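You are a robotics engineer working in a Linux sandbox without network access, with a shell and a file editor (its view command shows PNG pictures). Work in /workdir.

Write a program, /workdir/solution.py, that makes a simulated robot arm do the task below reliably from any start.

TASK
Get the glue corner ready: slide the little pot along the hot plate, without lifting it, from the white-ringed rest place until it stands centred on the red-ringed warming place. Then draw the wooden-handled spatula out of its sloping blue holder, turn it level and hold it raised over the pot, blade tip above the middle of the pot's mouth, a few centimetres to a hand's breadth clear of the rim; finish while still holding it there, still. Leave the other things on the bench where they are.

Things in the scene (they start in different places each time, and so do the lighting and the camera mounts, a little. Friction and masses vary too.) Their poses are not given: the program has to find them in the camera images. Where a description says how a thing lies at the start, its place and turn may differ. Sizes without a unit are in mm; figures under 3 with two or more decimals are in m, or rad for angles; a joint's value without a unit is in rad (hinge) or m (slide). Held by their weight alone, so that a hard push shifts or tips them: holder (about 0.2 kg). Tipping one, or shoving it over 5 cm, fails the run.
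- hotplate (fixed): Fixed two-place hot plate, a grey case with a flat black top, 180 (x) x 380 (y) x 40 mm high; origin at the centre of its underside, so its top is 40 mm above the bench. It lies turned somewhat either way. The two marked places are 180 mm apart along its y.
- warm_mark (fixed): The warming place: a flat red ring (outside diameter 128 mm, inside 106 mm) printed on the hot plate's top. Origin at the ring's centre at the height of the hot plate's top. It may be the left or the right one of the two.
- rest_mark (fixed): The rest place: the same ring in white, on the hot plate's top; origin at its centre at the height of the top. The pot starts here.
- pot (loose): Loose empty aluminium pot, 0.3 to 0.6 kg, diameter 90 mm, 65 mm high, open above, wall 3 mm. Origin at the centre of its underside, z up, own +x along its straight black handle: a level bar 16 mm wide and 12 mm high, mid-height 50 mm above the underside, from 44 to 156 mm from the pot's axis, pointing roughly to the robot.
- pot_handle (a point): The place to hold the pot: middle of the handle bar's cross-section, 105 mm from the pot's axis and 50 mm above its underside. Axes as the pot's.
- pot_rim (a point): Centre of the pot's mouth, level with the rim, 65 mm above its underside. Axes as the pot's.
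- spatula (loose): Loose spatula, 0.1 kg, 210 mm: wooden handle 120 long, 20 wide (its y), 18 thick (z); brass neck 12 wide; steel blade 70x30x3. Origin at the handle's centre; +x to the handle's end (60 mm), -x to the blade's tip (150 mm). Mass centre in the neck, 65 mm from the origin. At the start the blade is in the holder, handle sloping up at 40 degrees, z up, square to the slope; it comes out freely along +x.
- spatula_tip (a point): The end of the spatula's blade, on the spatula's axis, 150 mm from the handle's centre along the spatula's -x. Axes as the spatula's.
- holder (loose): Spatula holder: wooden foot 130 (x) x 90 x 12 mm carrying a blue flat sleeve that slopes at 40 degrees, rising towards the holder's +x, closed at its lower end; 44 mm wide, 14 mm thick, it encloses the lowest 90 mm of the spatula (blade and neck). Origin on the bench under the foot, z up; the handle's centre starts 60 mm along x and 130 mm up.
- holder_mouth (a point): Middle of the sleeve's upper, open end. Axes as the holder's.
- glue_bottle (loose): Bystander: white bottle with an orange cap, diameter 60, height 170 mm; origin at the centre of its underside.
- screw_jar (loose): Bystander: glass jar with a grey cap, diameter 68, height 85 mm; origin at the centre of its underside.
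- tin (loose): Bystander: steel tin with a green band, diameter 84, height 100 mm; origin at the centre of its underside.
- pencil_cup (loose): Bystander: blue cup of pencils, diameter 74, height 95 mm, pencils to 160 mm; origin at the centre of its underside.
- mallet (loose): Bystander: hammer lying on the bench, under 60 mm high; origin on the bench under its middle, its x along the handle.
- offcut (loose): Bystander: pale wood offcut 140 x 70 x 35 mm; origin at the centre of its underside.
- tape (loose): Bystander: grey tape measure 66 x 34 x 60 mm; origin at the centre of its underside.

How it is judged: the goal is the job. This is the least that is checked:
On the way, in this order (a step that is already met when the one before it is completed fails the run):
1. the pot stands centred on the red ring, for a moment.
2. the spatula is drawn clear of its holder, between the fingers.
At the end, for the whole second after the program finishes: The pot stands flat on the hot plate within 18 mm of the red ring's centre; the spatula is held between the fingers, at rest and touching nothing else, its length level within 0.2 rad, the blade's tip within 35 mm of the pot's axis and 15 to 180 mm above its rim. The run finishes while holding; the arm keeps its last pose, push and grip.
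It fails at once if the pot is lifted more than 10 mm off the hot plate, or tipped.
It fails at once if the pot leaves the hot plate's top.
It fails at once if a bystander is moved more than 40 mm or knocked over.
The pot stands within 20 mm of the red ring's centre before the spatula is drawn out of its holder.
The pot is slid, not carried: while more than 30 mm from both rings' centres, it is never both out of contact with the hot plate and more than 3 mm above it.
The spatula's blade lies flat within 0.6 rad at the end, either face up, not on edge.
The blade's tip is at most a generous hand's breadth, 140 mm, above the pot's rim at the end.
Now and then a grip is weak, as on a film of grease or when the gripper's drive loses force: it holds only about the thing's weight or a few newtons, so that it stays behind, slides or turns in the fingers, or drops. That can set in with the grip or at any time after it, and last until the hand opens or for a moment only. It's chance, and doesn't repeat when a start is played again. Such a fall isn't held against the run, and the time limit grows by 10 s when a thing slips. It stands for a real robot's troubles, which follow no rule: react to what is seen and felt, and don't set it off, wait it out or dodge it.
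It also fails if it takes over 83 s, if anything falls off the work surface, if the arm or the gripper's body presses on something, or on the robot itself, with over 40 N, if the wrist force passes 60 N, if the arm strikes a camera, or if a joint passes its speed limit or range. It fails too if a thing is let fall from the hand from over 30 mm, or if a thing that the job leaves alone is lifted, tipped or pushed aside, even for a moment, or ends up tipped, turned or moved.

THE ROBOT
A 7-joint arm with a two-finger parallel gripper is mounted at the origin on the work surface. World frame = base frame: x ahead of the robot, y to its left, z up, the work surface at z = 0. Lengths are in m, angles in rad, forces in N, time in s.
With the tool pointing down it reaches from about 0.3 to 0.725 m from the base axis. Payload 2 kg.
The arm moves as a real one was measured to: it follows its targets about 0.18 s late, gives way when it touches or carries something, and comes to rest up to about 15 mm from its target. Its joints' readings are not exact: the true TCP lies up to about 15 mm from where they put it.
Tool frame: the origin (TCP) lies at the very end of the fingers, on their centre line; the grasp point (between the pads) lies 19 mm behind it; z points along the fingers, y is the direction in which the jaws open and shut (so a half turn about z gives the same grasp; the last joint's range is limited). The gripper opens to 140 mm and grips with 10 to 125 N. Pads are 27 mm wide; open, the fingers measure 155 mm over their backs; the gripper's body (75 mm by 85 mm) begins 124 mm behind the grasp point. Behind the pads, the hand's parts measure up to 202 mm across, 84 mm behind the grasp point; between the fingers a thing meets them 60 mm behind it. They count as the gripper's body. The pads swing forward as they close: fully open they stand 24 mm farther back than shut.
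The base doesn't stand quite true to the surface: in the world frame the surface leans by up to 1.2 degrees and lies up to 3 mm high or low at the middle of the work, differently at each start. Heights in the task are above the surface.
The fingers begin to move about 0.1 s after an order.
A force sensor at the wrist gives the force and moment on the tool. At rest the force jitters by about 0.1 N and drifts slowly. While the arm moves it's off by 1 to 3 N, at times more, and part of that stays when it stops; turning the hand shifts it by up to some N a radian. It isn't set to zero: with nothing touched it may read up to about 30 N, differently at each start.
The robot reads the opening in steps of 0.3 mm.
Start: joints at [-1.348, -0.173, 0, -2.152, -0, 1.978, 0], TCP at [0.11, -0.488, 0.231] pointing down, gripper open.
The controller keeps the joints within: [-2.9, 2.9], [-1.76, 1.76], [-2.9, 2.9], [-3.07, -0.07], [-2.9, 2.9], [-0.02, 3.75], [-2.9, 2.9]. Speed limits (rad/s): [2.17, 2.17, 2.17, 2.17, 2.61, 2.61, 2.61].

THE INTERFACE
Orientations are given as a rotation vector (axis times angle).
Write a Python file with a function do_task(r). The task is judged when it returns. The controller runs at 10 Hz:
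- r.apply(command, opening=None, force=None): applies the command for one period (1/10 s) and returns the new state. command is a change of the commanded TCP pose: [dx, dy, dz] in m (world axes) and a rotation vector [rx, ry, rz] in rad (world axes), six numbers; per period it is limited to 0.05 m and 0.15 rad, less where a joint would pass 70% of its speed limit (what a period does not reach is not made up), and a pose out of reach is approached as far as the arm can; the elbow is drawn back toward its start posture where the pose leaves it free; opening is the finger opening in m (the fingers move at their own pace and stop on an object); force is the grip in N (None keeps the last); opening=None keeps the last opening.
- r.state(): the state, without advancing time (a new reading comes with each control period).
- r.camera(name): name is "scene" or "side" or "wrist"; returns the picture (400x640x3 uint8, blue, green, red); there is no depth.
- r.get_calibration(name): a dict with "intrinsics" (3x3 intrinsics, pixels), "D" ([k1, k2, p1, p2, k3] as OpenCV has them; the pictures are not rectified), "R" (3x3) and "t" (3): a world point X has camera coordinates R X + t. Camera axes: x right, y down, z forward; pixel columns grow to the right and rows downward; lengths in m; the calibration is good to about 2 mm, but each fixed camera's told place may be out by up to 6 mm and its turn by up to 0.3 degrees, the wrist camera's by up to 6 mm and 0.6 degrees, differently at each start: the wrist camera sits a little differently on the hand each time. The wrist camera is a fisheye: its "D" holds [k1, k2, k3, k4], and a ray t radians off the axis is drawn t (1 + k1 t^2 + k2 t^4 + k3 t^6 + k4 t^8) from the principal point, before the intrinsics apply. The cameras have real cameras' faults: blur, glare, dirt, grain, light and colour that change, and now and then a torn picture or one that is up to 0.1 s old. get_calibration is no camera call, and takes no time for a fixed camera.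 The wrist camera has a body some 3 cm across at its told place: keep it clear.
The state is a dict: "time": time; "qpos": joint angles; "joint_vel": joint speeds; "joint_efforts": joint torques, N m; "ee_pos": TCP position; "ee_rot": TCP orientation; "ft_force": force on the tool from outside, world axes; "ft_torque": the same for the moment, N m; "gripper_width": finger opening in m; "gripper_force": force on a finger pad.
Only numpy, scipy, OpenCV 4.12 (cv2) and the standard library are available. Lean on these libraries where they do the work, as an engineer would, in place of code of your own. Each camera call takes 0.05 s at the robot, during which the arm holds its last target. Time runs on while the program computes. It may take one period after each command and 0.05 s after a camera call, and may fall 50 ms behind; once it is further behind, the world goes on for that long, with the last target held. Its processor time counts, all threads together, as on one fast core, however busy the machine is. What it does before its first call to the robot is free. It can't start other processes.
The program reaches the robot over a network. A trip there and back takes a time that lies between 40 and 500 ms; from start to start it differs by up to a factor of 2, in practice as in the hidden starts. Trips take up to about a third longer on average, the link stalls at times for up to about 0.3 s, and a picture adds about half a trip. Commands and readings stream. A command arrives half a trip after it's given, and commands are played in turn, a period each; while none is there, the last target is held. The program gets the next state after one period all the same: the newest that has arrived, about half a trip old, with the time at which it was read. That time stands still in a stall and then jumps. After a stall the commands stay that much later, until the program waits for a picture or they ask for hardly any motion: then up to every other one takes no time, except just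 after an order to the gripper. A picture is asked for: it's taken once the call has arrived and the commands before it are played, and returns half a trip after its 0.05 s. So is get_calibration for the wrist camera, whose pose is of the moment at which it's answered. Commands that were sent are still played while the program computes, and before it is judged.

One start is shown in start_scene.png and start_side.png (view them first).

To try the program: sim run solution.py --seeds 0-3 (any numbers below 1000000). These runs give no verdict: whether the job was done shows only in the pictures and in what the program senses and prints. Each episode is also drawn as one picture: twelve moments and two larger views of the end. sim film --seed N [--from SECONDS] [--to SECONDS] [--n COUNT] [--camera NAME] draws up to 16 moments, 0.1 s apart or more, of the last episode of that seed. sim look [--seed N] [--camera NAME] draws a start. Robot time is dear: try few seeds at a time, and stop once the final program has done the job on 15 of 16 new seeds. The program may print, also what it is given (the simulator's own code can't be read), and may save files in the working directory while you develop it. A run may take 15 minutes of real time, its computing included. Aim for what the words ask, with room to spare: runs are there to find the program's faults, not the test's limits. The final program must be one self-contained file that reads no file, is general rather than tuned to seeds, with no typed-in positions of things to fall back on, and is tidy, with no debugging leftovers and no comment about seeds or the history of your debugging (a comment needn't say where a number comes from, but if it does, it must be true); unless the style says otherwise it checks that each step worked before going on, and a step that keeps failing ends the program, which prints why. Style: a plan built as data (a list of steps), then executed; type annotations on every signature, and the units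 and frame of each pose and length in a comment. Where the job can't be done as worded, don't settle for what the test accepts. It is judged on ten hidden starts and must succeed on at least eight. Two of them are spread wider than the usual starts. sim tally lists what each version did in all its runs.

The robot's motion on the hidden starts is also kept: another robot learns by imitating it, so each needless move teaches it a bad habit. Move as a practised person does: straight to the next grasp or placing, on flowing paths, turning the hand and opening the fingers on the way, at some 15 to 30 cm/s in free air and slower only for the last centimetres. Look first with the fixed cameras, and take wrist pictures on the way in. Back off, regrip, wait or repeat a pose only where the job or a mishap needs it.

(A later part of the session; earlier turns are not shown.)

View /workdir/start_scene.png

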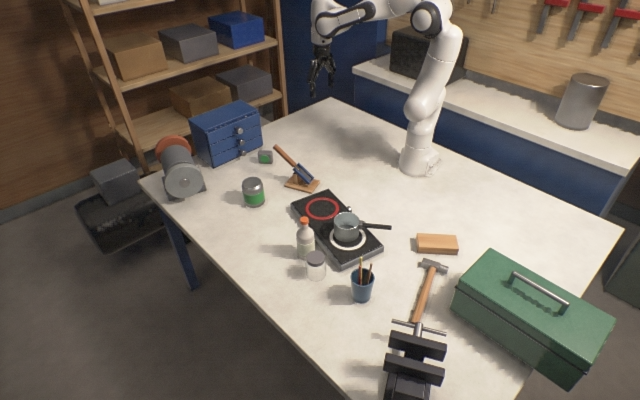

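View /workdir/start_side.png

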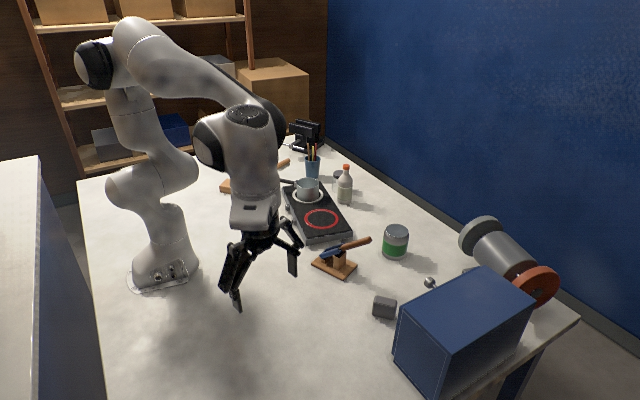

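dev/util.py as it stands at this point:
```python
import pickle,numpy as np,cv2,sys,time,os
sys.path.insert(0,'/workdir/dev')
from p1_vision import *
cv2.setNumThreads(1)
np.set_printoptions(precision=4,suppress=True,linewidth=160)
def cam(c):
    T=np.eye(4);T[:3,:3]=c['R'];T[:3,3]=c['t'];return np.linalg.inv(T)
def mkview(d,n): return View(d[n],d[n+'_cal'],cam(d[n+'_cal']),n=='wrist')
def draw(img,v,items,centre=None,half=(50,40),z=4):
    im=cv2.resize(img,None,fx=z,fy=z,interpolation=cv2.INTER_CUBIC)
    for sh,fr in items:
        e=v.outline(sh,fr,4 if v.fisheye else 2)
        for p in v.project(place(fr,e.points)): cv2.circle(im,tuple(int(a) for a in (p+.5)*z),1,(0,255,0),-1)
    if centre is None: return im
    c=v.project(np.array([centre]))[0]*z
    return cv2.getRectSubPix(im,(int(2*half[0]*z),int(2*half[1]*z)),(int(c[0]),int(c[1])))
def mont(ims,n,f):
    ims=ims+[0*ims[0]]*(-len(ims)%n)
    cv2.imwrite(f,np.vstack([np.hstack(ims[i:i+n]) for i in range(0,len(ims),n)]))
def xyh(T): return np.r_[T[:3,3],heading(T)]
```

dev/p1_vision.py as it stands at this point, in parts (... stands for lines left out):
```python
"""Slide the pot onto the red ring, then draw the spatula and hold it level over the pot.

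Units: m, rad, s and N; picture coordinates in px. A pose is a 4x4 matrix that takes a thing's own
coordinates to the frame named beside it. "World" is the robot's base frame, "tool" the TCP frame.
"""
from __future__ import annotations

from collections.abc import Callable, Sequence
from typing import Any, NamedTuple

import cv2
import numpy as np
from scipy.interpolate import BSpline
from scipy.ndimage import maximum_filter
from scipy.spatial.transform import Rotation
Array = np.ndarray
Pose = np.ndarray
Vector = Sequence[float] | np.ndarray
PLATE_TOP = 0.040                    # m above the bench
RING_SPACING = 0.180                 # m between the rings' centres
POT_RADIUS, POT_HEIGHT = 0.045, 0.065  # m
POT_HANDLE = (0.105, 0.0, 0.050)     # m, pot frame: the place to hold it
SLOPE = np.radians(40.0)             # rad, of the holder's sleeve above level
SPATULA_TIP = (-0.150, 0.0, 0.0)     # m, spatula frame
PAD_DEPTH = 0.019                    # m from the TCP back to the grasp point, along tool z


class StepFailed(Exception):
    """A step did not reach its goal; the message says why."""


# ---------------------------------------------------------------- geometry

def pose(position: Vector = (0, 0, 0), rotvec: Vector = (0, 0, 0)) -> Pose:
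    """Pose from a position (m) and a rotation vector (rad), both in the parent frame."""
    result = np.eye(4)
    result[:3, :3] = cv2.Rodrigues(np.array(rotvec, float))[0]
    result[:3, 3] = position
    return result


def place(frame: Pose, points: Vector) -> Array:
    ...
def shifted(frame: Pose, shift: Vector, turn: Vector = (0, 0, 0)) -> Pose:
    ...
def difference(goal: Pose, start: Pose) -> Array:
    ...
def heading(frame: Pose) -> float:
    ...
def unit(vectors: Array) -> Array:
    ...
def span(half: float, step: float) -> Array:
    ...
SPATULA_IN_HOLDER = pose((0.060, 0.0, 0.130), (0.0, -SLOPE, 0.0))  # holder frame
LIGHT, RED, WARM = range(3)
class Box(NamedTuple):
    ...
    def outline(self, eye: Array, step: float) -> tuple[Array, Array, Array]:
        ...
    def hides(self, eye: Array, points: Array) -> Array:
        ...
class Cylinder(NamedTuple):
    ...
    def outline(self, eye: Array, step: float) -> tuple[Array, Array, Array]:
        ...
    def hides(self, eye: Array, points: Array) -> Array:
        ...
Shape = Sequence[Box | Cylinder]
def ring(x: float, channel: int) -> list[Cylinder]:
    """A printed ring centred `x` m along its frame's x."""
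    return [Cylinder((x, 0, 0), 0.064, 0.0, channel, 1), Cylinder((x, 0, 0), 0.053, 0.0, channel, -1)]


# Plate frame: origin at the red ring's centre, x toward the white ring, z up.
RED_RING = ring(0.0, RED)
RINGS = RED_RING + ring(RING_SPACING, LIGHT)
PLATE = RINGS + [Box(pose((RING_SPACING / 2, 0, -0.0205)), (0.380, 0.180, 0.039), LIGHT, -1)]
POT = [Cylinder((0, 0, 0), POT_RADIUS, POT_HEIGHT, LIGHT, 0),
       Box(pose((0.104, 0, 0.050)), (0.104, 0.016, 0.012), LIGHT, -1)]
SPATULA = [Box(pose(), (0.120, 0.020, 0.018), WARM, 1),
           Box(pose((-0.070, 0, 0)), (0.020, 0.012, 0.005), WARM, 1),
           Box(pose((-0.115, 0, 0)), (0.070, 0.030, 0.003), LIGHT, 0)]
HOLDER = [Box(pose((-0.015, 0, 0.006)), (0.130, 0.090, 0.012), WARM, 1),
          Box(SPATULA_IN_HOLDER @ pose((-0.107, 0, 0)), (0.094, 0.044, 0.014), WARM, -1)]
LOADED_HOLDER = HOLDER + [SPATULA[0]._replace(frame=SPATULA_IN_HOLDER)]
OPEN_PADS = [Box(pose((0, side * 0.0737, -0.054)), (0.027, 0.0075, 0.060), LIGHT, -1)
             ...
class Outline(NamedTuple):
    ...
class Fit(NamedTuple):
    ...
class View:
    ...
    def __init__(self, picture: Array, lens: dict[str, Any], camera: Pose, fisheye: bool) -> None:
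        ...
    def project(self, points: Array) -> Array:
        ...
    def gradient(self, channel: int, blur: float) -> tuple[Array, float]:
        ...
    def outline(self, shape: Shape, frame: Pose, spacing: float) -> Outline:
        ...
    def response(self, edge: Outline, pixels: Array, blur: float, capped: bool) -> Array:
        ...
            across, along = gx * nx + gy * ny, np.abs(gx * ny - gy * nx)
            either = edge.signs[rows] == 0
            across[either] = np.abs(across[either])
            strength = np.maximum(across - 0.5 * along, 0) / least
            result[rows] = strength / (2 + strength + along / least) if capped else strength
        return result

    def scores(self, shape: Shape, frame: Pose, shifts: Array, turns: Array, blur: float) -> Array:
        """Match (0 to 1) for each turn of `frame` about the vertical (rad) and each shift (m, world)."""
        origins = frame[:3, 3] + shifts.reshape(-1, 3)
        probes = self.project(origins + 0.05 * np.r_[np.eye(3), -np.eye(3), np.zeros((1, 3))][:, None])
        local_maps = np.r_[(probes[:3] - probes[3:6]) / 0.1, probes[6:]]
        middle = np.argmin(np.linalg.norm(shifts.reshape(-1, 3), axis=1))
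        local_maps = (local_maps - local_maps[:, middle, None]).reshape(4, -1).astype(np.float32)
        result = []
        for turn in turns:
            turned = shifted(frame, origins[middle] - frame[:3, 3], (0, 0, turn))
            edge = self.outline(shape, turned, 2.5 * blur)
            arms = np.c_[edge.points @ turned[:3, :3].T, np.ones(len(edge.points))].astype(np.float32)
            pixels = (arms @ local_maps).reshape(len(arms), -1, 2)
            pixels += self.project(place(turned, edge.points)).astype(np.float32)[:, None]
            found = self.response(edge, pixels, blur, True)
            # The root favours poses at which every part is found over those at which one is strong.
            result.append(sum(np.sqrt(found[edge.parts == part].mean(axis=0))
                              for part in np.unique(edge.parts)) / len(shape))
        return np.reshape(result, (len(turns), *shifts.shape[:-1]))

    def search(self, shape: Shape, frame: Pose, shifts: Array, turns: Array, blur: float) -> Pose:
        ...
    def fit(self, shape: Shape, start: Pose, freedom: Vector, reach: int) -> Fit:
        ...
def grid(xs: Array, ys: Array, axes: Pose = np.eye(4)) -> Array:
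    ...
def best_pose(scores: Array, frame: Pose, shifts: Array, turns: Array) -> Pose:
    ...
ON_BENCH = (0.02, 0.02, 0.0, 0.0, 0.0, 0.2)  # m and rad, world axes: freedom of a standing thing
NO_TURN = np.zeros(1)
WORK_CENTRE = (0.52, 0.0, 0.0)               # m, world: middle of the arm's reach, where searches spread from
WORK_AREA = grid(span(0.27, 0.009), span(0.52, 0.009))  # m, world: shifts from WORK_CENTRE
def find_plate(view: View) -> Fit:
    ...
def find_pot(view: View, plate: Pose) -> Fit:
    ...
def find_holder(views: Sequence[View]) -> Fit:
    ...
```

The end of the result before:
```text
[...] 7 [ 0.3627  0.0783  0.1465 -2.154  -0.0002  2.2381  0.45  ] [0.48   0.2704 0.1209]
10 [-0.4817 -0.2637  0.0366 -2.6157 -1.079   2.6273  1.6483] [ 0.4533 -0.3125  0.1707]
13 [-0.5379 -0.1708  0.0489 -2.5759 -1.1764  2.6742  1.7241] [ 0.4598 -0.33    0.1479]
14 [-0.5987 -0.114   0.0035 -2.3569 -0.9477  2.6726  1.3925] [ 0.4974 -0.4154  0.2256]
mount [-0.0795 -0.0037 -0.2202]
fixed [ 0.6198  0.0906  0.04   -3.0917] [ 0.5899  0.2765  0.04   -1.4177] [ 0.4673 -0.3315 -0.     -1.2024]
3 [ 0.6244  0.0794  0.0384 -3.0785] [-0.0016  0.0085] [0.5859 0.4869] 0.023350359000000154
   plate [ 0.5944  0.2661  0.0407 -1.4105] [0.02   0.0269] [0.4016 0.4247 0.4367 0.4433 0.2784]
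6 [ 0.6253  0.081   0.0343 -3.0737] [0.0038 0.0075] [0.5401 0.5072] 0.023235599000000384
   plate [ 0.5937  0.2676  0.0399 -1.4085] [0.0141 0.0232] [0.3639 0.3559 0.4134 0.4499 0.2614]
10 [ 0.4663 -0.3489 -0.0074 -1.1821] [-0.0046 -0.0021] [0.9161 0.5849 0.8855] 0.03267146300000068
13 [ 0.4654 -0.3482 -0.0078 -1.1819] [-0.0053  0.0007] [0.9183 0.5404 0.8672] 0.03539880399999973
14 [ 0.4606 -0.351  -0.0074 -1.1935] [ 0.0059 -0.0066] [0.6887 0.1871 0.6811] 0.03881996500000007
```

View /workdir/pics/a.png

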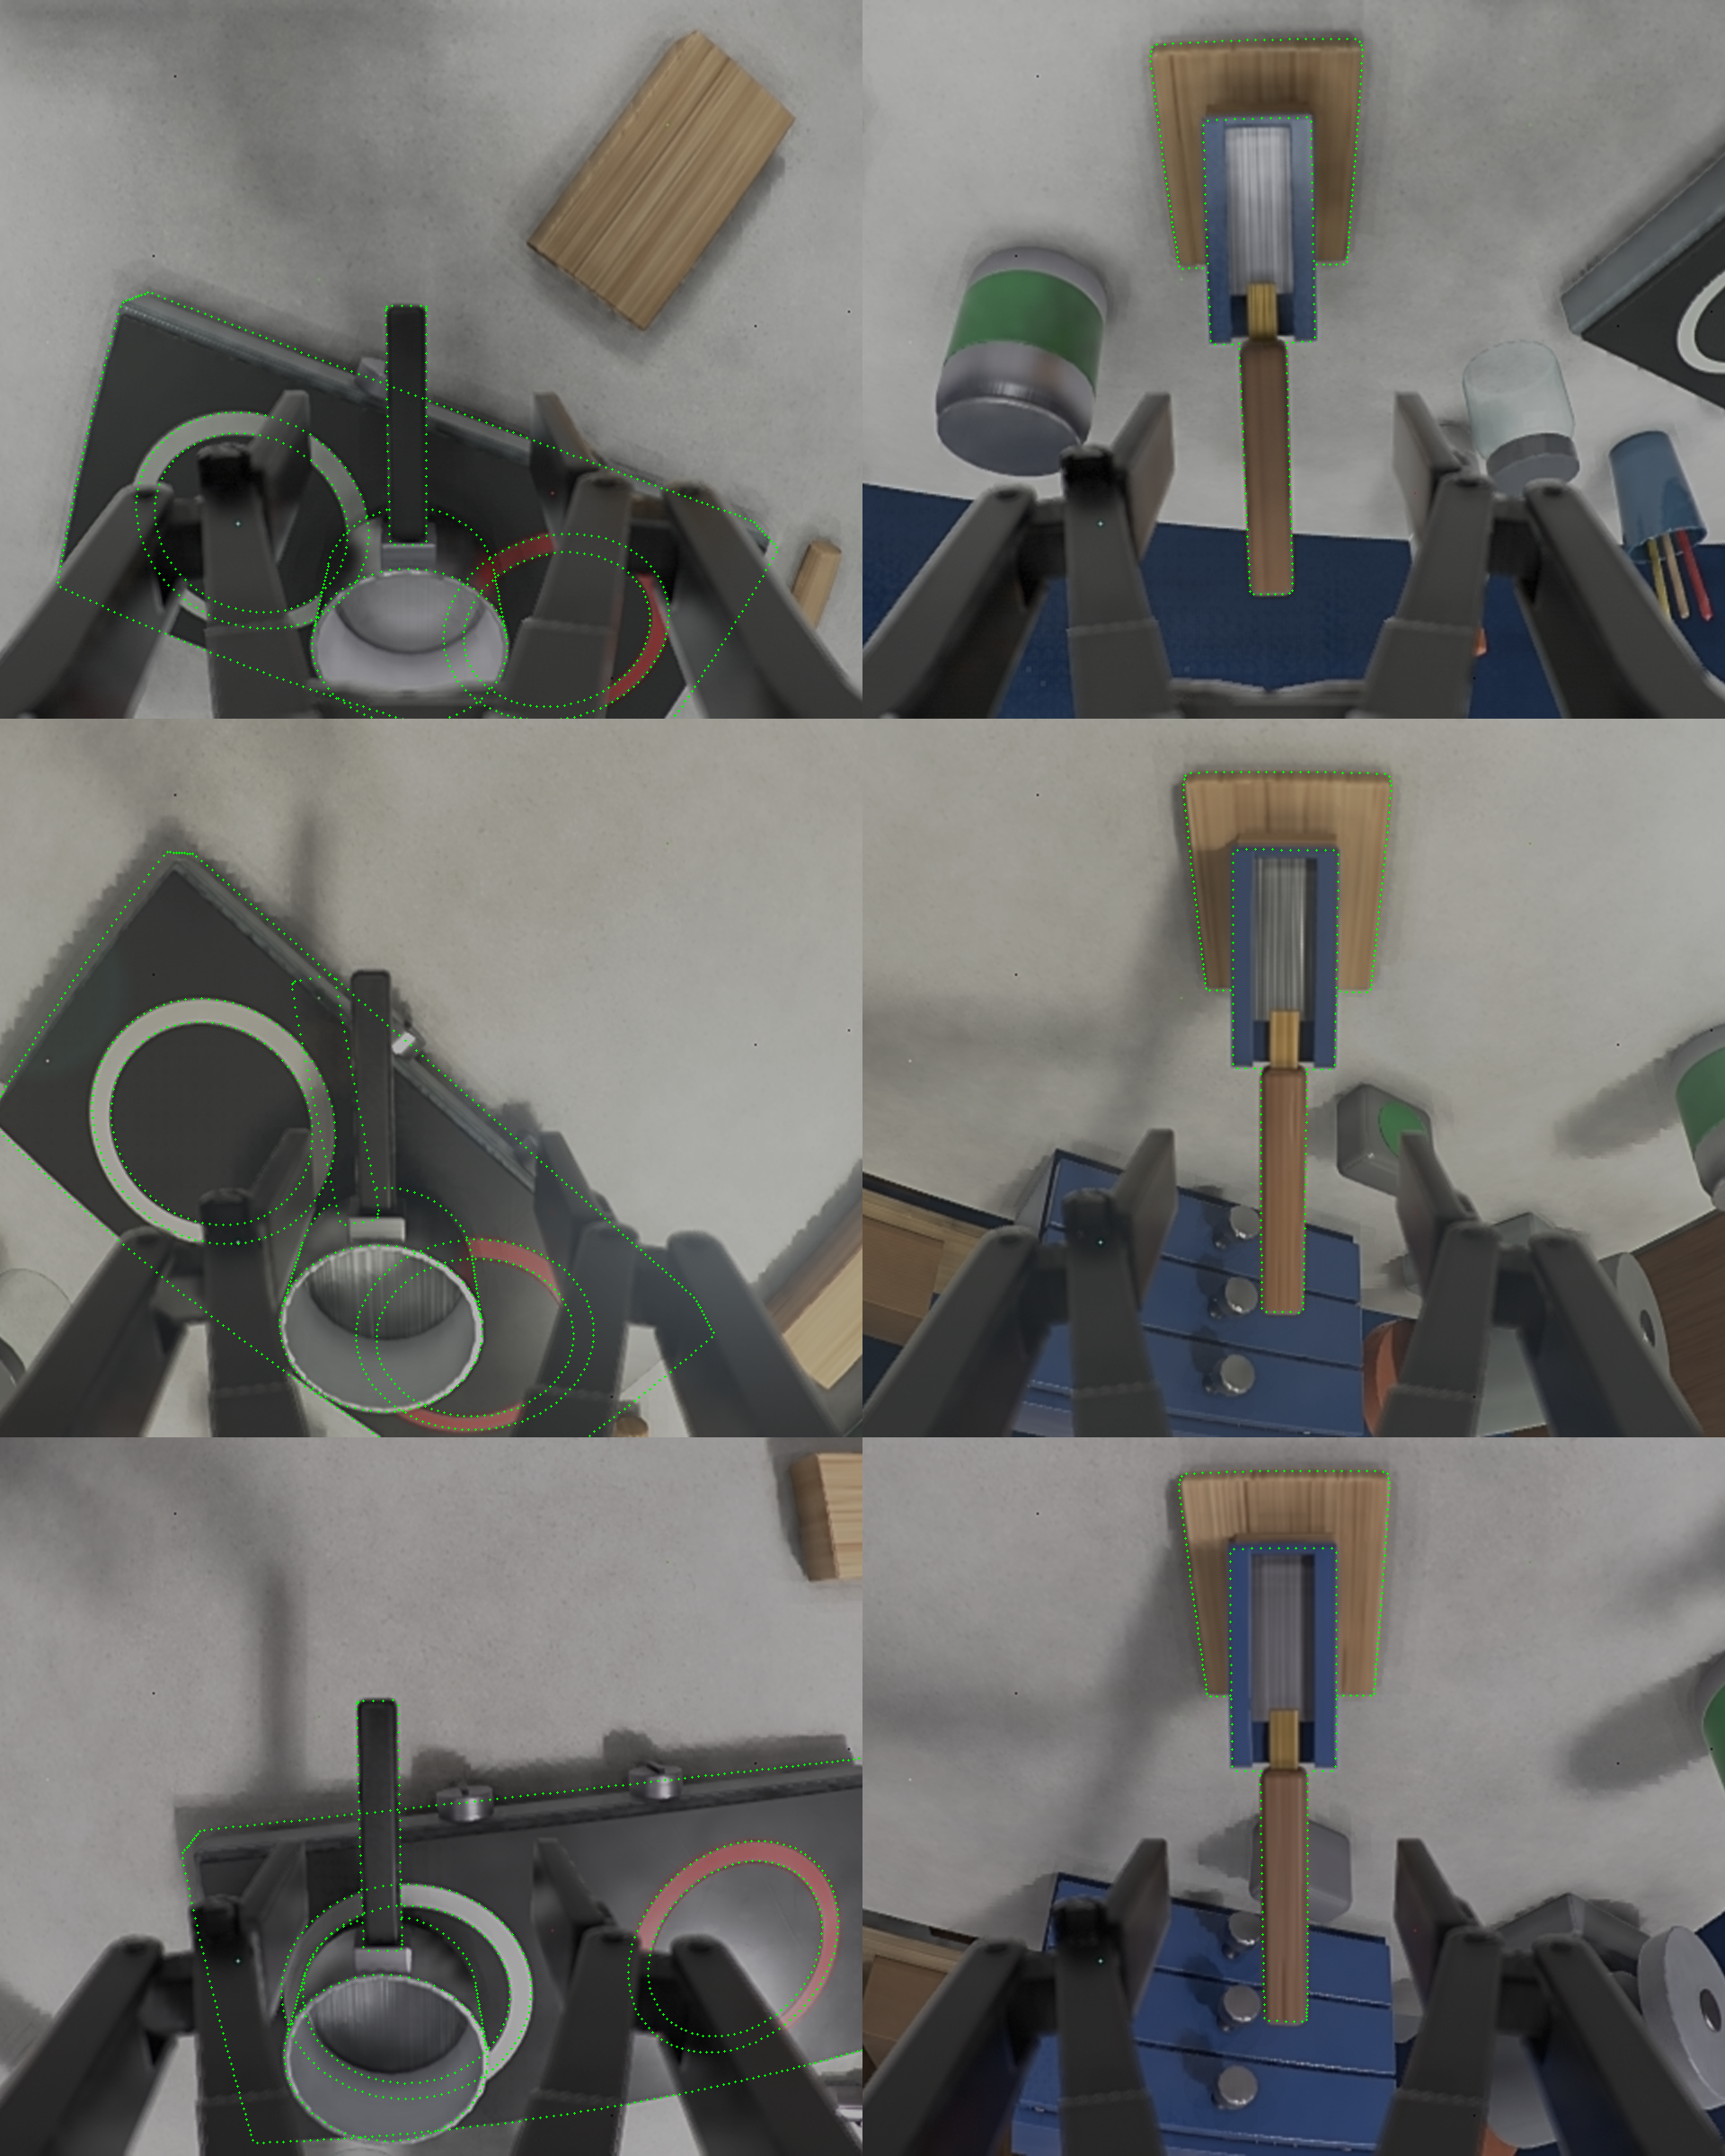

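```bash
cd /workdir; python3 - <<'E'
p='dev/p1_vision.py';s=open(p).read()
a=s.index("    def scores(");b=s.index("    def fit(")
s=s[:a]+'''    def scores(self, shape: Shape, frames: Sequence[Pose], shifts: Array, blur: float) -> Array:
        """Match (0 to 1) of each of `frames` (world) under each of `shifts` (m, world)."""
        origin = frames[0][:3, 3]
        origins = origin + np.r_[np.zeros((1, 3)), shifts.reshape(-1, 3)]
        # Near each shifted origin the projection is taken as affine.
        probes = self.project(origins + 0.05 * np.r_[np.eye(3), -np.eye(3), np.zeros((1, 3))][:, None])
        affine = np.r_[(probes[:3] - probes[3:6]) / 0.1, probes[6:]]
        affine = (affine[:, 1:] - affine[:, :1]).reshape(4, -1).astype(np.float32)
        result = []
        for frame in frames:
            edge = self.outline(shape, frame, 2.5 * blur)
            points = place(frame, edge.points)
            arms = np.c_[points - origin, np.ones(len(points))].astype(np.float32)
            pixels = (arms @ affine).reshape(len(arms), -1, 2) + self.project(points).astype(np.float32)[:, None]
            found = self.response(edge, pixels, blur, True)
            # The root favours poses at which every part is found over those at which one is strong.
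            result.append(sum(np.sqrt(found[edge.parts == part].mean(axis=0))
                              for part in np.unique(edge.parts)) / len(shape))
        return np.reshape(result, (len(frames), *shifts.shape[:-1]))

    def search(self, shape: Shape, frames: Sequence[Pose], shifts: Array, blur: float) -> Pose:
        """The best-matching pose (world) among those that `scores` tries."""
        return best_pose(self.scores(shape, frames, shifts, blur), frames, shifts)

'''+s[b:]
a=s.index("def grid(")
s=s[:a]+'''def grid(half_x: float, half_y: float, step: float, axes: Pose = np.eye(4)) -> Array:
    """Shifts (m, world), `step` m apart, over a rectangle in the x-y plane of `axes` (world)."""
    return span(half_x, step)[:, None, None] * axes[:3, 0] + span(half_y, step)[:, None] * axes[:3, 1]


def turns(frame: Pose, half: float, step: float) -> list[Pose]:
    """`frame` (world) turned about the vertical by up to `half` rad either way, `step` rad apart."""
    return [shifted(frame, (0, 0, 0), (0, 0, angle)) for angle in span(half, step)]


def best_pose(scores: Array, frames: Sequence[Pose], shifts: Array) -> Pose:
    """The one of `frames` (world), under the one of `shifts` (m, world), that scores highest."""
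    index, *cell = np.unravel_index(np.argmax(scores), scores.shape)
    return shifted(frames[index], shifts[tuple(cell)])


def joint_search(views: Sequence[View], shape: Shape, frames: Sequence[Pose], shifts: Array) -> Pose:
    """The pose (world) that suits several views best, allowing each to be a grid cell out."""
    scores = [view.scores(shape, frames, shifts, 4.0 if view.fisheye else 2.0) for view in views]
    return best_pose(sum(maximum_filter(score, (1, 3, 3)) for score in scores), frames, shifts)


# How far a pose may be out: shift (m) and turn (rad), world axes.
ON_BENCH = (0.02, 0.02, 0.0, 0.0, 0.0, 0.2)
UNDER_HAND = (0.02, 0.02, 0.015, 0.006, 0.006, 0.1)
WORK_CENTRE = pose((0.52, 0.0, 0.0))  # world: middle of the arm's reach, from which searches spread


def find_plate(view: View) -> Pose:
    """The hot plate (world), anywhere in the work area: first its red ring, then its turn about that."""
    red = view.search(RED_RING, [shifted(WORK_CENTRE, (0, 0, PLATE_TOP))], grid(0.27, 0.48, 0.006), 1.3)
    plate = view.search(PLATE, turns(red, np.pi, 0.08), grid(0.004, 0.004, 0.004), 1.3)
    fit = view.fit(RINGS, view.fit(PLATE, plate, ON_BENCH, 4).frame, ON_BENCH, 3)
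    require(fit.support[:2].mean() > 0.3 and fit.support[2:].mean() > 0.2, "the hot plate's rings are not seen")
    return fit.frame


def find_pot(view: View, plate: Pose) -> Pose:
    """The pot (world), anywhere on the hot plate (world), its handle more or less toward the robot."""
    middle = place(plate, (RING_SPACING / 2, 0, 0))
    guess = pose(middle, (0, 0, np.arctan2(-middle[1], -middle[0])))
    return refine_pot(view, view.search(POT, turns(guess, 1.5, 0.07), grid(0.145, 0.05, 0.005, plate), 1.3))


def refine_pot(view: View, guess: Pose) -> Pose:
    """The pot (world) in a fixed camera's picture, within some 2 cm of `guess` (world)."""
    fit = view.fit(POT, view.search(POT, turns(guess, 0.12, 0.04), grid(0.024, 0.024, 0.003), 1.3), ON_BENCH, 3)
    require(fit.support.min() > 0.3, "the pot is not seen where it should be")
    return fit.frame


def find_holder(views: Sequence[View]) -> Pose:
    """The holder (world) with the spatula in it, anywhere in the work area."""
    rough = joint_search(views, LOADED_HOLDER, turns(WORK_CENTRE, np.pi, 0.22), grid(0.27, 0.52, 0.01))
    starts = [view.search(LOADED_HOLDER, turns(rough, 0.24, 0.08), grid(0.028, 0.028, 0.004), 1.3) for view in views]
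    fit = max((view.fit(LOADED_HOLDER, start, ON_BENCH, 3) for view, start in zip(views, starts)),
              key=lambda candidate: candidate.support.sum())
    require(fit.support.mean() > 0.45, "the holder with the spatula is not seen")
    return fit.frame
'''
s=s.replace('''the message says why."""
''','''the message says why."""


def require(condition: bool, reason: str) -> None:
    if not condition:
        raise StepFailed(reason)
''')
s=s.replace("from collections.abc","from collections import deque\nfrom collections.abc")
open(p,'w').write(s)
E
cat > dev/p2_arm.py <<'E'


# ---------------------------------------------------------------- the arm

PERIOD = 0.1         # s
FREE_SPEED = 0.28    # m/s in free air
NEAR_SPEED = 0.13    # m/s close to things
ACCELERATION = 0.55  # m/s^2
TURN_RADIUS = 0.28   # m of travel that count as much as 1 rad of turn
STEERING = 0.15      # share of the tracking error that is taken out each period
POSE_SCALE = np.repeat([1.0, TURN_RADIUS], 3)


def path(corners: Sequence[Pose], speed: float) -> list[Pose]:
    """TCP poses (world), one a period, from rest to rest at up to `speed` m/s, rounding the inner corners."""
    controls = np.array([difference(corner, corners[0]) for corner in corners])
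    degree = min(2, len(corners) - 1)
    knots = np.r_[[0.0] * degree, np.linspace(0, 1, len(corners) - degree + 1), [1.0] * degree]
    curve = BSpline(knots, controls, degree)(np.linspace(0, 1, 200))
    travel = np.r_[0, np.cumsum(np.linalg.norm(np.diff(curve, axis=0) * POSE_SCALE, axis=1))]
    speed = min(speed, np.sqrt(ACCELERATION * travel[-1]) + 1e-6)
    ramp = speed / ACCELERATION
    count = max(2, int(np.ceil((travel[-1] / speed + ramp) / PERIOD)))
    times = (np.arange(count) + 0.5) * PERIOD
    progress = np.cumsum(1 - np.cos(np.pi * np.minimum(np.minimum(times, times[::-1]) / ramp, 1)))
    samples = np.transpose([np.interp(progress / progress[-1] * travel[-1], travel, axis) for axis in curve.T])
    return [shifted(corners[0], sample[:3], sample[3:]) for sample in samples]


class Arm:
    """Streams paths to the robot, steering out the arm's give, and takes pictures."""

    def __init__(self, robot: Any) -> None:
        self.robot = robot
        self.state: dict[str, Any] = robot.state()
        self.lenses = {name: robot.get_calibration(name) for name in ("scene", "side", "wrist")}
        self.mount = np.linalg.inv(self.tcp) @ self.told_pose("wrist")  # wrist camera, tool frame
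        self.aims = deque([self.tcp] * 8, maxlen=8)  # the latest intended TCP poses, world
        self.opening: float | None = None            # m
        self.squeeze: float | None = None            # N

    @property
    def tcp(self) -> Pose:
        """The TCP's pose (world) by the joints' readings."""
        return pose(self.state["ee_pos"], self.state["ee_rot"])

    @property
    def aim(self) -> Pose:
        """Where the TCP is meant to be (world)."""
        return self.aims[-1]

    @property
    def force(self) -> Array:
        """The wrist's force reading (N, world axes), its unknown offset included."""
        return np.array(self.state["ft_force"], float)

    @property
    def width(self) -> float:
        """The finger opening (m)."""
        return float(self.state["gripper_width"])

    def told_pose(self, name: str) -> Pose:
        """A camera's pose (world) by its calibration."""
        lens = self.lenses[name]
        return np.linalg.inv(np.r_[np.c_[lens["R"], lens["t"]], [[0, 0, 0, 1]]])

    def look(self, name: str) -> View:
        picture = self.robot.camera(name)
        self.state = self.robot.state()
        camera = self.tcp @ self.mount if name == "wrist" else self.told_pose(name)
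        return View(picture, self.lenses[name], camera, name == "wrist")

    def tracking_error(self) -> Array:
        """Shift (m) and turn (rad), world axes, from the TCP to the nearest place on the path it trails."""
        errors = np.array([difference(aim, self.tcp) for aim in list(self.aims)[:-2]])
        errors = np.linspace(errors[:-1], errors[1:], 20).reshape(-1, 6)
        return errors[np.argmin(np.linalg.norm(errors * POSE_SCALE, axis=1))]

    def step(self, goal: Pose, steering: float | Array = STEERING) -> None:
        """Spend one period moving the aim to `goal` (world)."""
        limit = 0.012 / POSE_SCALE
        command = difference(goal, self.aim) + self.fresh * steering * np.clip(self.tracking_error(), -limit, limit)
        read_at = self.state["time"]
        self.state = self.robot.apply(command, self.opening, self.squeeze)
        self.fresh = self.state["time"] > read_at
        self.aims.append(goal)

    def move(self, corners: Sequence[Pose], speed: float, watch: Callable[[], None] = lambda: None) -> None:
        """Move past the corners to the last of them (world) at `speed` m/s, calling `watch` each period."""
        for goal in path([self.aim, *corners], speed):
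            self.step(goal)
            watch()

    def settle(self, stillness: float = 0.008, steering: float | Array = STEERING) -> None:
        """Let the arm catch up with its aim, until it moves slower than `stillness` m/s."""
        for count in range(15):
            before, read_at = self.tcp, self.state["time"]
            self.step(self.aim, steering)
            moved = np.linalg.norm(difference(self.tcp, before)[:3])
            if count >= 1 and moved < stillness * (self.state["time"] - read_at):
                return

    def accept_pose(self) -> None:
        """Take the place where the arm rests as its aim."""
        self.aims.extend([self.tcp] * 8)

    def grip(self, squeeze: float) -> None:
        """Close the fingers with `squeeze` N and wait until they stop."""
        self.opening, self.squeeze = 0.0, squeeze
        for _ in range(25):
            before = self.width
            self.step(self.aim, STEERING if self.width > 0.05 else 0.0)
            if self.fresh and self.width < 0.04 and abs(self.width - before) < 0.0007:
                break
        self.accept_pose()

    def release(self, opening: float) -> None:
        """Open the fingers to `opening` m and wait until they are clear of what they held."""
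        self.opening = opening
        for _ in range(15):
            if self.width > 0.5 * opening:
                break
            self.step(self.aim, 0.0)
        self.accept_pose()
E
python3 - <<'E'
p='/workdir/dev/p2_arm.py';s=open(p).read()
s=s.replace("        self.lenses =","        self.fresh = True  # whether the state is newer than the one before it\n        self.lenses =")
open(p,'w').write(s)
E
cat > dev/p3_job.py <<'E'


# ---------------------------------------------------------------- the job

APPROACH_OPENING = 0.075  # m
HOVER = 0.085             # m back along tool z from a grasp, where the wrist picture is taken
POT_SQUEEZE, SPATULA_SQUEEZE = 40.0, 60.0  # N
POT_PRESS = 2.0           # N with which the sliding pot is kept on the plate
GRIP_X = -0.032           # m, spatula frame: on the handle, toward the mass centre
GRIP_SKEW = SLOPE / 2     # rad off square: the hand leans as much at the holder as over the pot
DRAW_LENGTH = 0.115       # m along the spatula's x; the sleeve holds 0.090 of it
TIP_CLEARANCE = 0.070     # m from the pot's rim up to the blade's tip
UP = np.array([0.0, 0.0, 1.0])
POT_GRASP = pose(POT_HANDLE, (0, np.pi, 0)) @ pose((0, 0, PAD_DEPTH))  # TCP, pot frame
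SPATULA_GRASP = (pose((GRIP_X, 0, 0), (0, GRIP_SKEW, 0))
                 @ pose((0, 0, -PAD_DEPTH), (np.pi, 0, 0)))            # TCP, spatula frame


def backed_off(tcp: Pose, distance: float) -> Pose:
    """A TCP pose (world) drawn back by `distance` m along its fingers."""
    return tcp @ pose((0, 0, -distance))


def between(start: Pose, goal: Pose, share: float) -> Pose:
    """The pose (world) that lies `share` of the way from `start` to `goal`."""
    change = share * difference(goal, start)
    return shifted(start, change[:3], change[3:])


class Job:
    """The steps of the job and what they know of the bench."""

    # World poses by the fixed cameras.
    seen_plate: Pose
    seen_pot: Pose
    # World poses by the wrist camera where it has seen the thing, so as the joints' readings have it.
    plate: Pose
    pot: Pose
    holder: Pose
    spatula: Pose
    held: Pose         # the gripped thing, tool frame
    held_width: float  # m, the finger opening just after gripping

    def __init__(self, robot: Any) -> None:
        self.arm = Arm(robot)

    def survey(self) -> None:
        """Find the things with the fixed cameras, and the wrist camera's true place from the pads it sees."""
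        arm = self.arm
        scene, side, wrist = (arm.look(name) for name in ("scene", "side", "wrist"))
        self.plate = self.seen_plate = find_plate(scene)
        self.pot = self.seen_pot = find_pot(scene, self.plate)
        self.holder = find_holder([scene, side])
        start = wrist.search(OPEN_PADS, [arm.tcp], grid(0.01, 0.01, 0.002), 3.0)
        pads = wrist.fit(OPEN_PADS, start, (0.006, 0.006, 0.006, 0, 0, 0), 10)
        require(pads.support.min() > 0.2, "the wrist camera does not see the fingers")
        arm.mount = np.linalg.inv(pads.frame) @ wrist.camera

    def reach_pot(self) -> None:
        """Swing round the base to just above the pot's handle."""
        arm = self.arm
        hover = backed_off(self.pot @ POT_GRASP, HOVER)
        above = shifted(hover, UP * max(0.0, arm.aim[2, 3] - hover[2, 3]))
        middle = between(arm.aim, above, 0.5)
        middle[:2, 3] *= max(1.0, 0.38 / np.linalg.norm(middle[:2, 3]))
        arm.opening = APPROACH_OPENING
        arm.move([middle, above, hover], FREE_SPEED)
        self.arrive()

    def arrive(self) -> None:
        self.arm.settle(0.03)
        require(np.linalg.norm(difference(self.arm.aim, self.arm.tcp) * POSE_SCALE) < 0.035,
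                "the arm did not get to its goal")

    def sight_pot(self) -> None:
        """Place pot and rings, as one group, relative to the hand."""
        wrist = self.arm.look("wrist")
        plate_on_pot = np.linalg.inv(self.seen_pot) @ self.seen_plate
        group = POT_FROM_ABOVE + [part._replace(base=place(plate_on_pot, part.base)) for part in RINGS]
        start = wrist.search(group, turns(self.pot, 0.06, 0.03), grid(0.04, 0.04, 0.003), 3.0)
        rough = wrist.fit(group, start, UNDER_HAND, 8).frame
        fit = wrist.fit(POT_FROM_ABOVE, rough, (0.004, 0.004, 0.002, 0, 0, 0.04), 5)
        require(fit.support.mean() > 0.25, "the wrist camera does not see the pot")
        rings = wrist.fit(RINGS, rough @ plate_on_pot, (0.004, 0.004, 0.002, 0, 0, 0.02), 5)
        self.pot, self.plate = upright(fit.frame), upright(rings.frame)

    def take(self, grasp: Pose, thing: Pose, squeeze: float, thickness: float) -> None:
        """Go down to `grasp` (world) and close on a handle `thickness` m wide of `thing` (world)."""
        arm = self.arm
        arm.move([backed_off(grasp, 0.04), grasp], NEAR_SPEED, self.force_guard(14.0))
        arm.step(grasp)
        self.close_on(thing, squeeze, thickness)

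    def close_on(self, thing: Pose, squeeze: float, thickness: float) -> None:
        """Grip a handle `thickness` m wide; the jaws centre `thing` (world) and square it to themselves."""
        arm = self.arm
        arm.grip(squeeze)
        require(abs(arm.width - thickness) < 0.005, f"the fingers closed to {1000 * arm.width:.0f} mm, off the handle")
        held = np.linalg.inv(arm.tcp) @ thing
        self.held = shifted(held, (0, -held[1, 3], 0), np.cross(held[:3, 1], (0, np.sign(held[1, 1]), 0)))
        self.held_width = arm.width

    def force_guard(self, limit: float) -> Callable[[], None]:
        """A check that fails once the wrist force has changed by `limit` N from what it is now."""
        offset = self.arm.force
        return lambda: require(np.linalg.norm(self.arm.force - offset) < limit, "the hand met something")

    def check_grip(self) -> None:
        require(abs(self.arm.width - self.held_width) < 0.004, "the handle slipped in the fingers")

    def grip_pot(self) -> None:
        self.take(self.pot @ POT_GRASP, self.pot, POT_SQUEEZE, 0.016)

    def slide_pot(self) -> None:
        """Slide the pot onto the red ring; its height follows the wrist force, so that it stays down."""
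        arm = self.arm
        level_steering = STEERING * np.array([1, 1, 0, 0.5, 0.5, 1])
        shift = (self.plate[:3, 3] - (arm.aim @ self.held)[:3, 3]) * (1, 1, 0)
        offset, rise = arm.force[2], 0.0
        for goal in path([arm.aim, shifted(arm.aim, shift)], NEAR_SPEED):
            rise = np.clip(rise + 0.0002 * arm.fresh * (arm.force[2] - offset - POT_PRESS), -0.008, 0.004)
            arm.step(shifted(goal, rise * UP), level_steering)
            self.check_grip()
        arm.settle(steering=level_steering)

    def check_pot(self) -> None:
        """See with the scene camera that the pot stands in the middle of the red ring."""
        scene = self.arm.look("scene")
        self.pot = upright(self.arm.tcp @ self.held)
        self.seen_pot = refine_pot(scene, pose(self.seen_plate[:3, 3], heading(self.pot) * UP))
        miss = np.linalg.norm(self.seen_pot[:2, 3] - self.seen_plate[:2, 3])
        require(miss < 0.011, f"the pot stands {1000 * miss:.0f} mm from the red ring's centre")
        print(f"pot: {1000 * miss:.0f} mm from the red ring's centre")

    def reach_spatula(self) -> None:
        """Let go of the pot, rise clear of it and cross to just above the spatula's handle."""
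        arm = self.arm
        arm.release(APPROACH_OPENING)
        self.holder = shifted(self.holder, 0.5 * (self.plate[:3, 3] - self.seen_plate[:3, 3]))
        hover = backed_off(self.holder @ SPATULA_IN_HOLDER @ SPATULA_GRASP, HOVER)
        arm.move([shifted(arm.aim, 0.05 * UP), shifted(arm.aim, 0.13 * UP), backed_off(hover, 0.05), hover], FREE_SPEED)
        self.arrive()

    def sight_spatula(self) -> None:
        wrist = self.arm.look("wrist")
        start = wrist.search(LOADED_HOLDER, turns(self.holder, 0.15, 0.05), grid(0.04, 0.04, 0.003), 3.0)
        fit = wrist.fit(LOADED_HOLDER, start, UNDER_HAND, 8)
        require(fit.support.min() > 0.25, "the wrist camera does not see the spatula in its holder")
        self.holder = fit.frame
        self.spatula = self.holder @ SPATULA_IN_HOLDER

    def grip_spatula(self) -> None:
        self.take(self.spatula @ SPATULA_GRASP, self.spatula, SPATULA_SQUEEZE, 0.020)

    def draw_spatula(self) -> None:
        arm = self.arm
        arm.move([shifted(arm.aim, DRAW_LENGTH * self.spatula[:3, 0])], NEAR_SPEED, self.check_grip)
        arm.look("wrist")

    def present_spatula(self) -> None:
        arm = self.arm
        bearing = np.arctan2(self.pot[1, 3], self.pot[0, 3])
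        side = np.sign(np.cross(self.pot[:3, 3], self.holder[:3, 3])[2])
        tip = self.pot[:3, 3] + (POT_HEIGHT + TIP_CLEARANCE) * UP
        goal = pose(tip, (bearing + side * 1.8) * UP) @ np.linalg.inv(self.held @ pose(SPATULA_TIP))
        lifted = between(arm.aim, goal, 0.25)
        lifted[:3, 3] = *arm.aim[:2, 3], goal[2, 3] + 0.07
        arm.move([lifted, shifted(between(arm.aim, goal, 0.9), 0.06 * UP), goal], FREE_SPEED, self.check_grip)
        arm.settle()
        arm.look("wrist"); arm.look("side"); arm.look("scene")


def do_task(r: Any) -> None:
    job = Job(r)
    for f in (job.survey, job.reach_pot, job.sight_pot, job.grip_pot, job.slide_pot, job.check_pot, job.reach_spatula,
              job.sight_spatula, job.grip_spatula, job.draw_spatula, job.present_spatula):
        f()
E
cat > dev/harness.py <<'E'

import pickle, os, functools
_do=do_task
class _R:
    def __init__(s,r): s.r=r;s.log=[];s.pics=[];s.step='';s.n=0;s.fits=[]
    def state(s): return s.r.state()
    def get_calibration(s,n): return s.r.get_calibration(n)
    def camera(s,n): return s.r.camera(n)
    def apply(s,c,o=None,f=None):
        s.n+=1
        if 'MISHAP' in globals(): c,o,f=MISHAP(s,c,o,f)
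        st=s.r.apply(c,o,f);s.log.append((s.step,np.array(c),s.job.arm.aim,st));return st
def do_task(r):
    R=_R(r)
    def wrap(n,f):
        @functools.wraps(f)
        def g(self,*a,**k):
            R.job=self;old=R.step
            if not old: R.step=n;R.n=0
            try: return f(self,*a,**k)
            finally: R.step=old
        return g
    for n,f in list(vars(Job).items()):
        if callable(f) and not n.startswith('_'): setattr(Job,n,wrap(n,f))
    if 'PLAN' in globals():
        for i,st in enumerate(PLAN): PLAN[i]=st._replace(**{k:getattr(Job,v.__name__) for k,v in st._asdict().items() if callable(v)})
    vi=View.__init__
    def init(self,im,lens,camera,fe):
        vi(self,im,lens,camera,fe);self.i=len(R.pics);R.pics.append(dict(im=im,cal=lens,cam=camera,fe=fe,step=R.step,s=r.state(),fits=[],job={k:v for k,v in vars(R.job).items() if isinstance(v,np.ndarray)}))
    View.__init__=init
    vf=View.fit
    def fit(self,sh,*a):
        f=vf(self,sh,*a);R.pics[self.i]['fits'].append(([tuple(p) for p in sh],f.frame,f.support));return f
    View.fit=fit
    try: _do(R)
    finally:
        tag='%08x'%(int(abs(r.get_calibration('scene')['t'][0])*1e9)%(1<<32))
        pickle.dump((R.log,R.pics),open('/workdir/data/r_%s.pkl'%tag,'wb'));print('TAG',tag)
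E
cat > dev/run.sh <<'E'
cd /workdir; cat dev/p1_vision.py dev/p2_arm.py dev/p3_job.py > solution.py
cat solution.py dev/harness.py $2 > dev/logged.py
sim run dev/logged.py --seeds $1 > dev/out.txt; cat dev/out.txt
awk '/^seed [0-9]+:/{s=$2;sub(":","",s)} /TAG/{print s,$2}' dev/out.txt | while read s t; do mv data/r_$t.pkl data/run_$s.pkl; done
E
cat > dev/show.py <<'E'
from util import *
log,pics=pickle.load(open(f'data/run_{sys.argv[1]}.pkl','rb'))
f0=None
for i,(st,c,aim,s) in enumerate(log):
    if not any(k in st for k in sys.argv[2:]): f0=None;continue
    if f0 is None: f0=s
    T=pose(s['ee_pos'],s['ee_rot'])
    print(st[:9],'%.2f'%s['time'],(T[:3,3]*1e3).round(1),'e',(difference(T,log[max(0,i-2)][2])*1e3).round(0).astype(int),'F',(s['ft_force']-f0['ft_force']).round(1),(s['ft_torque']-f0['ft_torque']).round(2),'%.1f %.0f'%(s['gripper_width']*1e3,s['gripper_force']))
E
bash dev/run.sh 0-2; python3 dev/show.py 0 grip slide draw
```

```text
seed 0: stopped at 5.50 s: the program stopped with an error, or used up its computing time (5.5 s, 0.8 s of it while the program computed)
  peaks (forces smoothed over 0.04 s; joint_speed as a share of its limit): {'wrist_N': 1.44, 'joint_speed': 0.27}
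  printed:
    Traceback (most recent call last):
      File "/workdir/dev/logged.py", line 711, in do_task
        try: _do(R)
             ~~~^^^
      File "/workdir/dev/logged.py", line 676, in do_task
        f()
        ~^^
      File "/workdir/dev/logged.py", line 696, in g
        try: return f(self,*a,**k)
                    ~^^^^^^^^^^^^^
      File "/workdir/dev/logged.py", line 578, in sight_pot
        group = POT_FROM_ABOVE + [part._replace(base=place(plate_on_pot, part.base)) for part in RINGS]
                ^^^^^^^^^^^^^^
    NameError: name 'POT_FROM_ABOVE' is not defined
    TAG 18483c0c
seed 1: stopped at 4.93 s: the program stopped with an error, or used up its computing time (4.93 s, 0.77 s of it while the program computed)
  peaks (forces smoothed over 0.04 s; joint_speed as a share of its limit): {'wrist_N': 1.44, 'joint_speed': 0.26}
  printed:
    Traceback (most recent call last):
      File "/workdir/dev/logged.py", line 711, in do_task
        try: _do(R)
             ~~~^^^
      File "/workdir/dev/logged.py", line 676, in do_task
        f()
        ~^^
      File "/workdir/dev/logged.py", line 696, in g
        try: return f(self,*a,**k)
                    ~^^^^^^^^^^^^^
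      File "/workdir/dev/logged.py", line 578, in sight_pot
        group = POT_FROM_ABOVE + [part._replace(base=place(plate_on_pot, part.base)) for part in RINGS]
                ^^^^^^^^^^^^^^
    NameError: name 'POT_FROM_ABOVE' is not defined
    TAG 1a25cd83
seed 2: stopped at 5.92 s: the program stopped with an error, or used up its computing time (5.92 s, 0.82 s of it while the program computed)
  peaks (forces smoothed over 0.04 s; joint_speed as a share of its limit): {'wrist_N': 1.55, 'joint_speed': 0.2}
  printed:
    Traceback (most recent call last):
      File "/workdir/dev/logged.py", line 711, in do_task
        try: _do(R)
             ~~~^^^
      File "/workdir/dev/logged.py", line 676, in do_task
        f()
        ~^^
      File "/workdir/dev/logged.py", line 696, in g
        try: return f(self,*a,**k)
                    ~^^^^^^^^^^^^^
      File "/workdir/dev/logged.py", line 578, in sight_pot
        group = POT_FROM_ABOVE + [part._replace(base=place(plate_on_pot, part.base)) for part in RINGS]
                ^^^^^^^^^^^^^^
    NameError: name 'POT_FROM_ABOVE' is not defined
    TAG 18d9f697
seed 0 drawn, picture: /workdir/pics/film_26_0.png
seed 1 drawn, picture: /workdir/pics/film_26_1.png
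seed 2 drawn, picture: /workdir/pics/film_26_2.png
3 run
```

```bash
cd /workdir; python3 - <<'E'
p='dev/p1_vision.py';s=open(p).read()
s=s.replace("SPATULA = [Box","""POT_FROM_ABOVE = [Cylinder((0, 0, POT_HEIGHT), POT_RADIUS, 0.0, LIGHT, 1), POT[1]._replace(sign=0)]
SPATULA = [Box""",1)
s=s.replace('''def unit(''','''def upright(frame: Pose) -> Pose:
    """`frame` with its place and heading, but its z along the parent's z."""
    return pose(frame[:3, 3], (0, 0, heading(frame)))


def unit(''')
open(p,'w').write(s)
E
cat > dev/lint.py <<'E'
import ast,sys,builtins
t=ast.parse(open('/workdir/solution.py').read());d=set(dir(builtins));u=set()
for n in ast.walk(t):
    if isinstance(n,ast.Name):(u if isinstance(n.ctx,ast.Load) else d).add(n.id)
    elif isinstance(n,(ast.FunctionDef,ast.ClassDef)):d.add(n.name)
    elif isinstance(n,ast.arg):d.add(n.arg)
    elif isinstance(n,ast.alias):d.add(n.asname or n.name)
    elif isinstance(n,ast.ExceptHandler):d.add(n.name)
at={n.attr for n in ast.walk(t) if isinstance(n,ast.Attribute)}
st={n.attr for n in ast.walk(t) if isinstance(n,ast.Attribute) and isinstance(n.ctx,ast.Store)}
bad=(u-d)|({n.attr for n in ast.walk(t) if isinstance(n,ast.Attribute) and isinstance(n.value,ast.Name) and n.value.id in('self','arm','Job')}-st-d)
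un=d-u-at-set(dir(builtins))-{'_','__init__','do_task','annotations',None}
if un:print('unused',un)
if bad:print('undefined',bad);sys.exit(1)
E
sed -i '1a python3 dev/lint.py || exit 1' dev/run.sh
bash dev/run.sh 0; python3 dev/show.py 0 grip slide draw
```

```text
seed 0: stopped at 9.63 s: the program stopped with an error, or used up its computing time (9.63 s, 0.83 s of it while the program computed)
  peaks (forces smoothed over 0.04 s; joint_speed as a share of its limit): {'wrist_N': 5.41, 'joint_speed': 0.27}
  printed:
    Traceback (most recent call last):
      File "/workdir/dev/logged.py", line 717, in do_task
        try: _do(R)
             ~~~^^^
      File "/workdir/dev/logged.py", line 682, in do_task
        f()
        ~^^
      File "/workdir/dev/logged.py", line 702, in g
        try: return f(self,*a,**k)
                    ~^^^^^^^^^^^^^
      File "/workdir/dev/logged.py", line 637, in check_pot
        require(miss < 0.011, f"the pot stands {1000 * miss:.0f} mm from the red ring's centre")
        ~~~~~~~^^^^^^^^^^^^^^^^^^^^^^^^^^^^^^^^^^^^^^^^^^^^^^^^^^^^^^^^^^^^^^^^^^^^^^^^^^^^^^^^^
      File "/workdir/dev/logged.py", line 37, in require
        raise StepFailed(reason)
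    program.StepFailed: the pot stands 13 mm from the red ring's centre
    TAG 18483c0c
seed 0 drawn, picture: /workdir/pics/film_27_0.png
1 run
grip_pot 5.60 [475.2 100.8 155.9] e [ 3  2  0 12 12 -2] F [0. 0. 0.] [0. 0. 0.] 75.1 0
grip_pot 5.70 [475.2 100.7 156. ] e [ 3  2  0 12 12 -2] F [-0.   0.  -0.1] [-0.02  0.01  0.  ] 75.1 0
grip_pot 5.79 [475.4 100.3 156.1] e [ 3  1  0 11 12 -2] F [ 0.1 -0.3  0.3] [0.   0.03 0.  ] 75.1 0
grip_pot 5.88 [476.9  99.5 155.4] e [ 4  1  1  8  9 -1] F [ 0.1 -0.5  1.2] [-0.    0.04  0.01] 75.1 0
grip_pot 5.99 [480.4  98.7 151.1] e [ 5  1  4  6  4 -1] F [1.  1.1 1.3] [0.03 0.04 0.01] 75.1 0
grip_pot 6.08 [483.8  97.8 143.3] e [ 6  1  8  5  2 -2] F [0.3 1.2 0.3] [0.02 0.02 0.01] 75.1 0
grip_pot 6.20 [487.   96.6 129. ] e [ 6  1  6  5  3 -2] F [ 0.1 -0.1  0.8] [0.01 0.   0.01] 75.1 0
grip_pot 6.29 [488.3  95.8 116.4] e [ 5  1  5  4  4 -2] F [-1.  -1.3  0.9] [0.01 0.01 0.01] 75.1 0
grip_pot 6.39 [488.9  95.3 102.7] e [ 5  1  3  4  6 -2] F [ 0.2 -0.3 -0.6] [-0.  0.  0.] 75.1 0
grip_pot 6.50 [488.4  95.3  89.7] e [ 3  1  2  4  8 -2] F [-1.3 -0.4 -1.3] [-0.    0.    0.01] 75.1 0
grip_pot 6.59 [487.5  95.6  82.3] e [ 2  1  3  4 10 -1] F [-0.2 -0.3 -1.5] [0.01 0.   0.  ] 75.1 0
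grip_pot 6.68 [486.8  95.9  79.1] e [ 2  2  1  4 11 -1] F [ 0.9  0.2 -0.4] [0.02 0.01 0.01] 75.1 0
grip_pot 6.79 [486.9  96.4  78.7] e [ 2  2  1  4  9 -1] F [ 0.2  0.2 -0.3] [ 0.04 -0.01  0.01] 54.9 0
grip_pot 6.89 [487.3  96.9  78.8] e [2 3 1 4 8 0] F [0.1 0.3 0.4] [0.04 0.02 0.01] 29.8 0
grip_pot 6.99 [487.7  96.8  78.9] e [2 3 1 3 6 0] F [-0.2  0.2  2.2] [0.05 0.15 0.03] 14.1 42
grip_pot 7.08 [487.8  96.8  78.9] e [3 3 1 3 6 0] F [-0.5  0.1  1.7] [-0.    0.27  0.01] 14.1 42
slide_pot 7.20 [487.8  96.8  78.9] e [3 3 1 3 6 0] F [-0.8  0.3  1.9] [0.02 0.31 0.01] 14.1 42
slide_pot 7.29 [487.8  96.8  78.9] e [3 3 1 3 6 0] F [-0.9  0.2  1.9] [-0.01  0.31  0.01] 14.1 42
slide_pot 7.38 [487.8  96.9  78.9] e [ 0  0  0 -1  0  0] F [-0.5 -0.8  2.1] [-0.19  0.26 -0.  ] 14.1 42
slide_pot 7.48 [487.9  98.3  79. ] e [ 0  0  0 -2 -2 -2] F [ 0.7 -1.4  0.2] [-0.35  0.02 -0.05] 14.1 42
slide_pot 7.59 [487.  105.1  79.1] e [-2 -2  1 -4 -3 -3] F [ 0.6 -1.3 -0.8] [-0.25  0.04 -0.05] 14.1 42
slide_pot 7.69 [485.2 115.5  79. ] e [-5 -4  1 -5 -5 -2] F [-0.6 -0.5  0.9] [-0.18  0.03 -0.04] 14.1 42
slide_pot 7.80 [483.5 128.3  79. ] e [-8 -3  2 -6 -9 -1] F [0.4 0.  0.9] [-0.18  0.06 -0.04] 14.1 42
slide_pot 7.88 [482.8 138.   79. ] e [-10  -6   2  -7 -11   0] F [-0.1  0.1  2. ] [-0.17  0.13 -0.03] 14.1 42
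slide_pot 8.00 [483.6 151.6  79. ] e [-10  -4   3  -7 -13   1] F [-1.2 -1.2  1.2] [-0.19  0.16 -0.04] 14.1 42
slide_pot 8.08 [485.4 161.3  79. ] e [ -9  -7   4  -7 -16   1] F [-0.1 -0.1  1.9] [-0.22  0.17 -0.04] 14.1 42
slide_pot 8.19 [488.8 174.3  78.8] e [ -7  -6   4  -5 -19   1] F [-0.5  0.   2.2] [-0.28  0.18 -0.03] 14.1 42
slide_pot 8.29 [492.5 186.5  78.8] e [ -4  -6   4  -3 -23   1] F [ 0.9 -1.2  1.6] [-0.33  0.19 -0.04] 14.1 42
slide_pot 8.39 [496.  198.9  78.7] e [ -2  -6   5   0 -25   1] F [-0.1 -1.4  3.6] [-0.36  0.13 -0.04] 14.1 42
slide_pot 8.49 [498.8 211.2  78.7] e [  0  -6   5   1 -26   1] F [-0.5 -0.8  3.5] [-0.39  0.1  -0.05] 14.1 42
slide_pot 8.58 [500.9 222.5  78.9] e [  0  -7   6   2 -25   1] F [ 0.1 -1.2  1.7] [-0.42  0.07 -0.05] 14.1 42
slide_pot 8.69 [502.8 235.9  79.1] e [  1  -6   6   3 -23   1] F [-0.1 -1.8  2.8] [-0.44  0.05 -0.06] 14.1 42
slide_pot 8.80 [504.2 249.5  79.4] e [  1  -5   7   4 -21   1] F [ 0.9 -0.9  2.5] [-0.45  0.01 -0.06] 14.1 42
slide_pot 8.89 [505.2 261.   79.6] e [  1  -6   7   4 -19   1] F [-0.4 -2.5  3.2] [-0.47 -0.   -0.07] 14.1 42
slide_pot 8.99 [506.  273.5  79.8] e [  1  -6   8   5 -16   1] F [-0.3 -2.4  5.1] [-0.46 -0.03 -0.05] 14.1 42
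slide_pot 9.10 [506.9 285.7  80. ] e [  1  -6   8   6 -14   1] F [-0.6 -1.   4. ] [-0.41 -0.04 -0.06] 14.1 42
slide_pot 9.20 [507.7 293.   80.1] e [  1  -7   8   6 -13   1] F [ 0.1 -1.4  4.5] [-0.4  -0.   -0.06] 14.1 42
slide_pot 9.28 [508.3 295.1  80.3] e [  1  -6   9   4 -11   1] F [-0.5 -0.9  5.6] [-0.39  0.17 -0.06] 14.1 42
slide_pot 9.39 [508.6 295.   80.5] e [  1  -6   9   2 -10   1] F [-1.1 -0.1  4.8] [-0.03  0.35  0.01] 14.1 42
```

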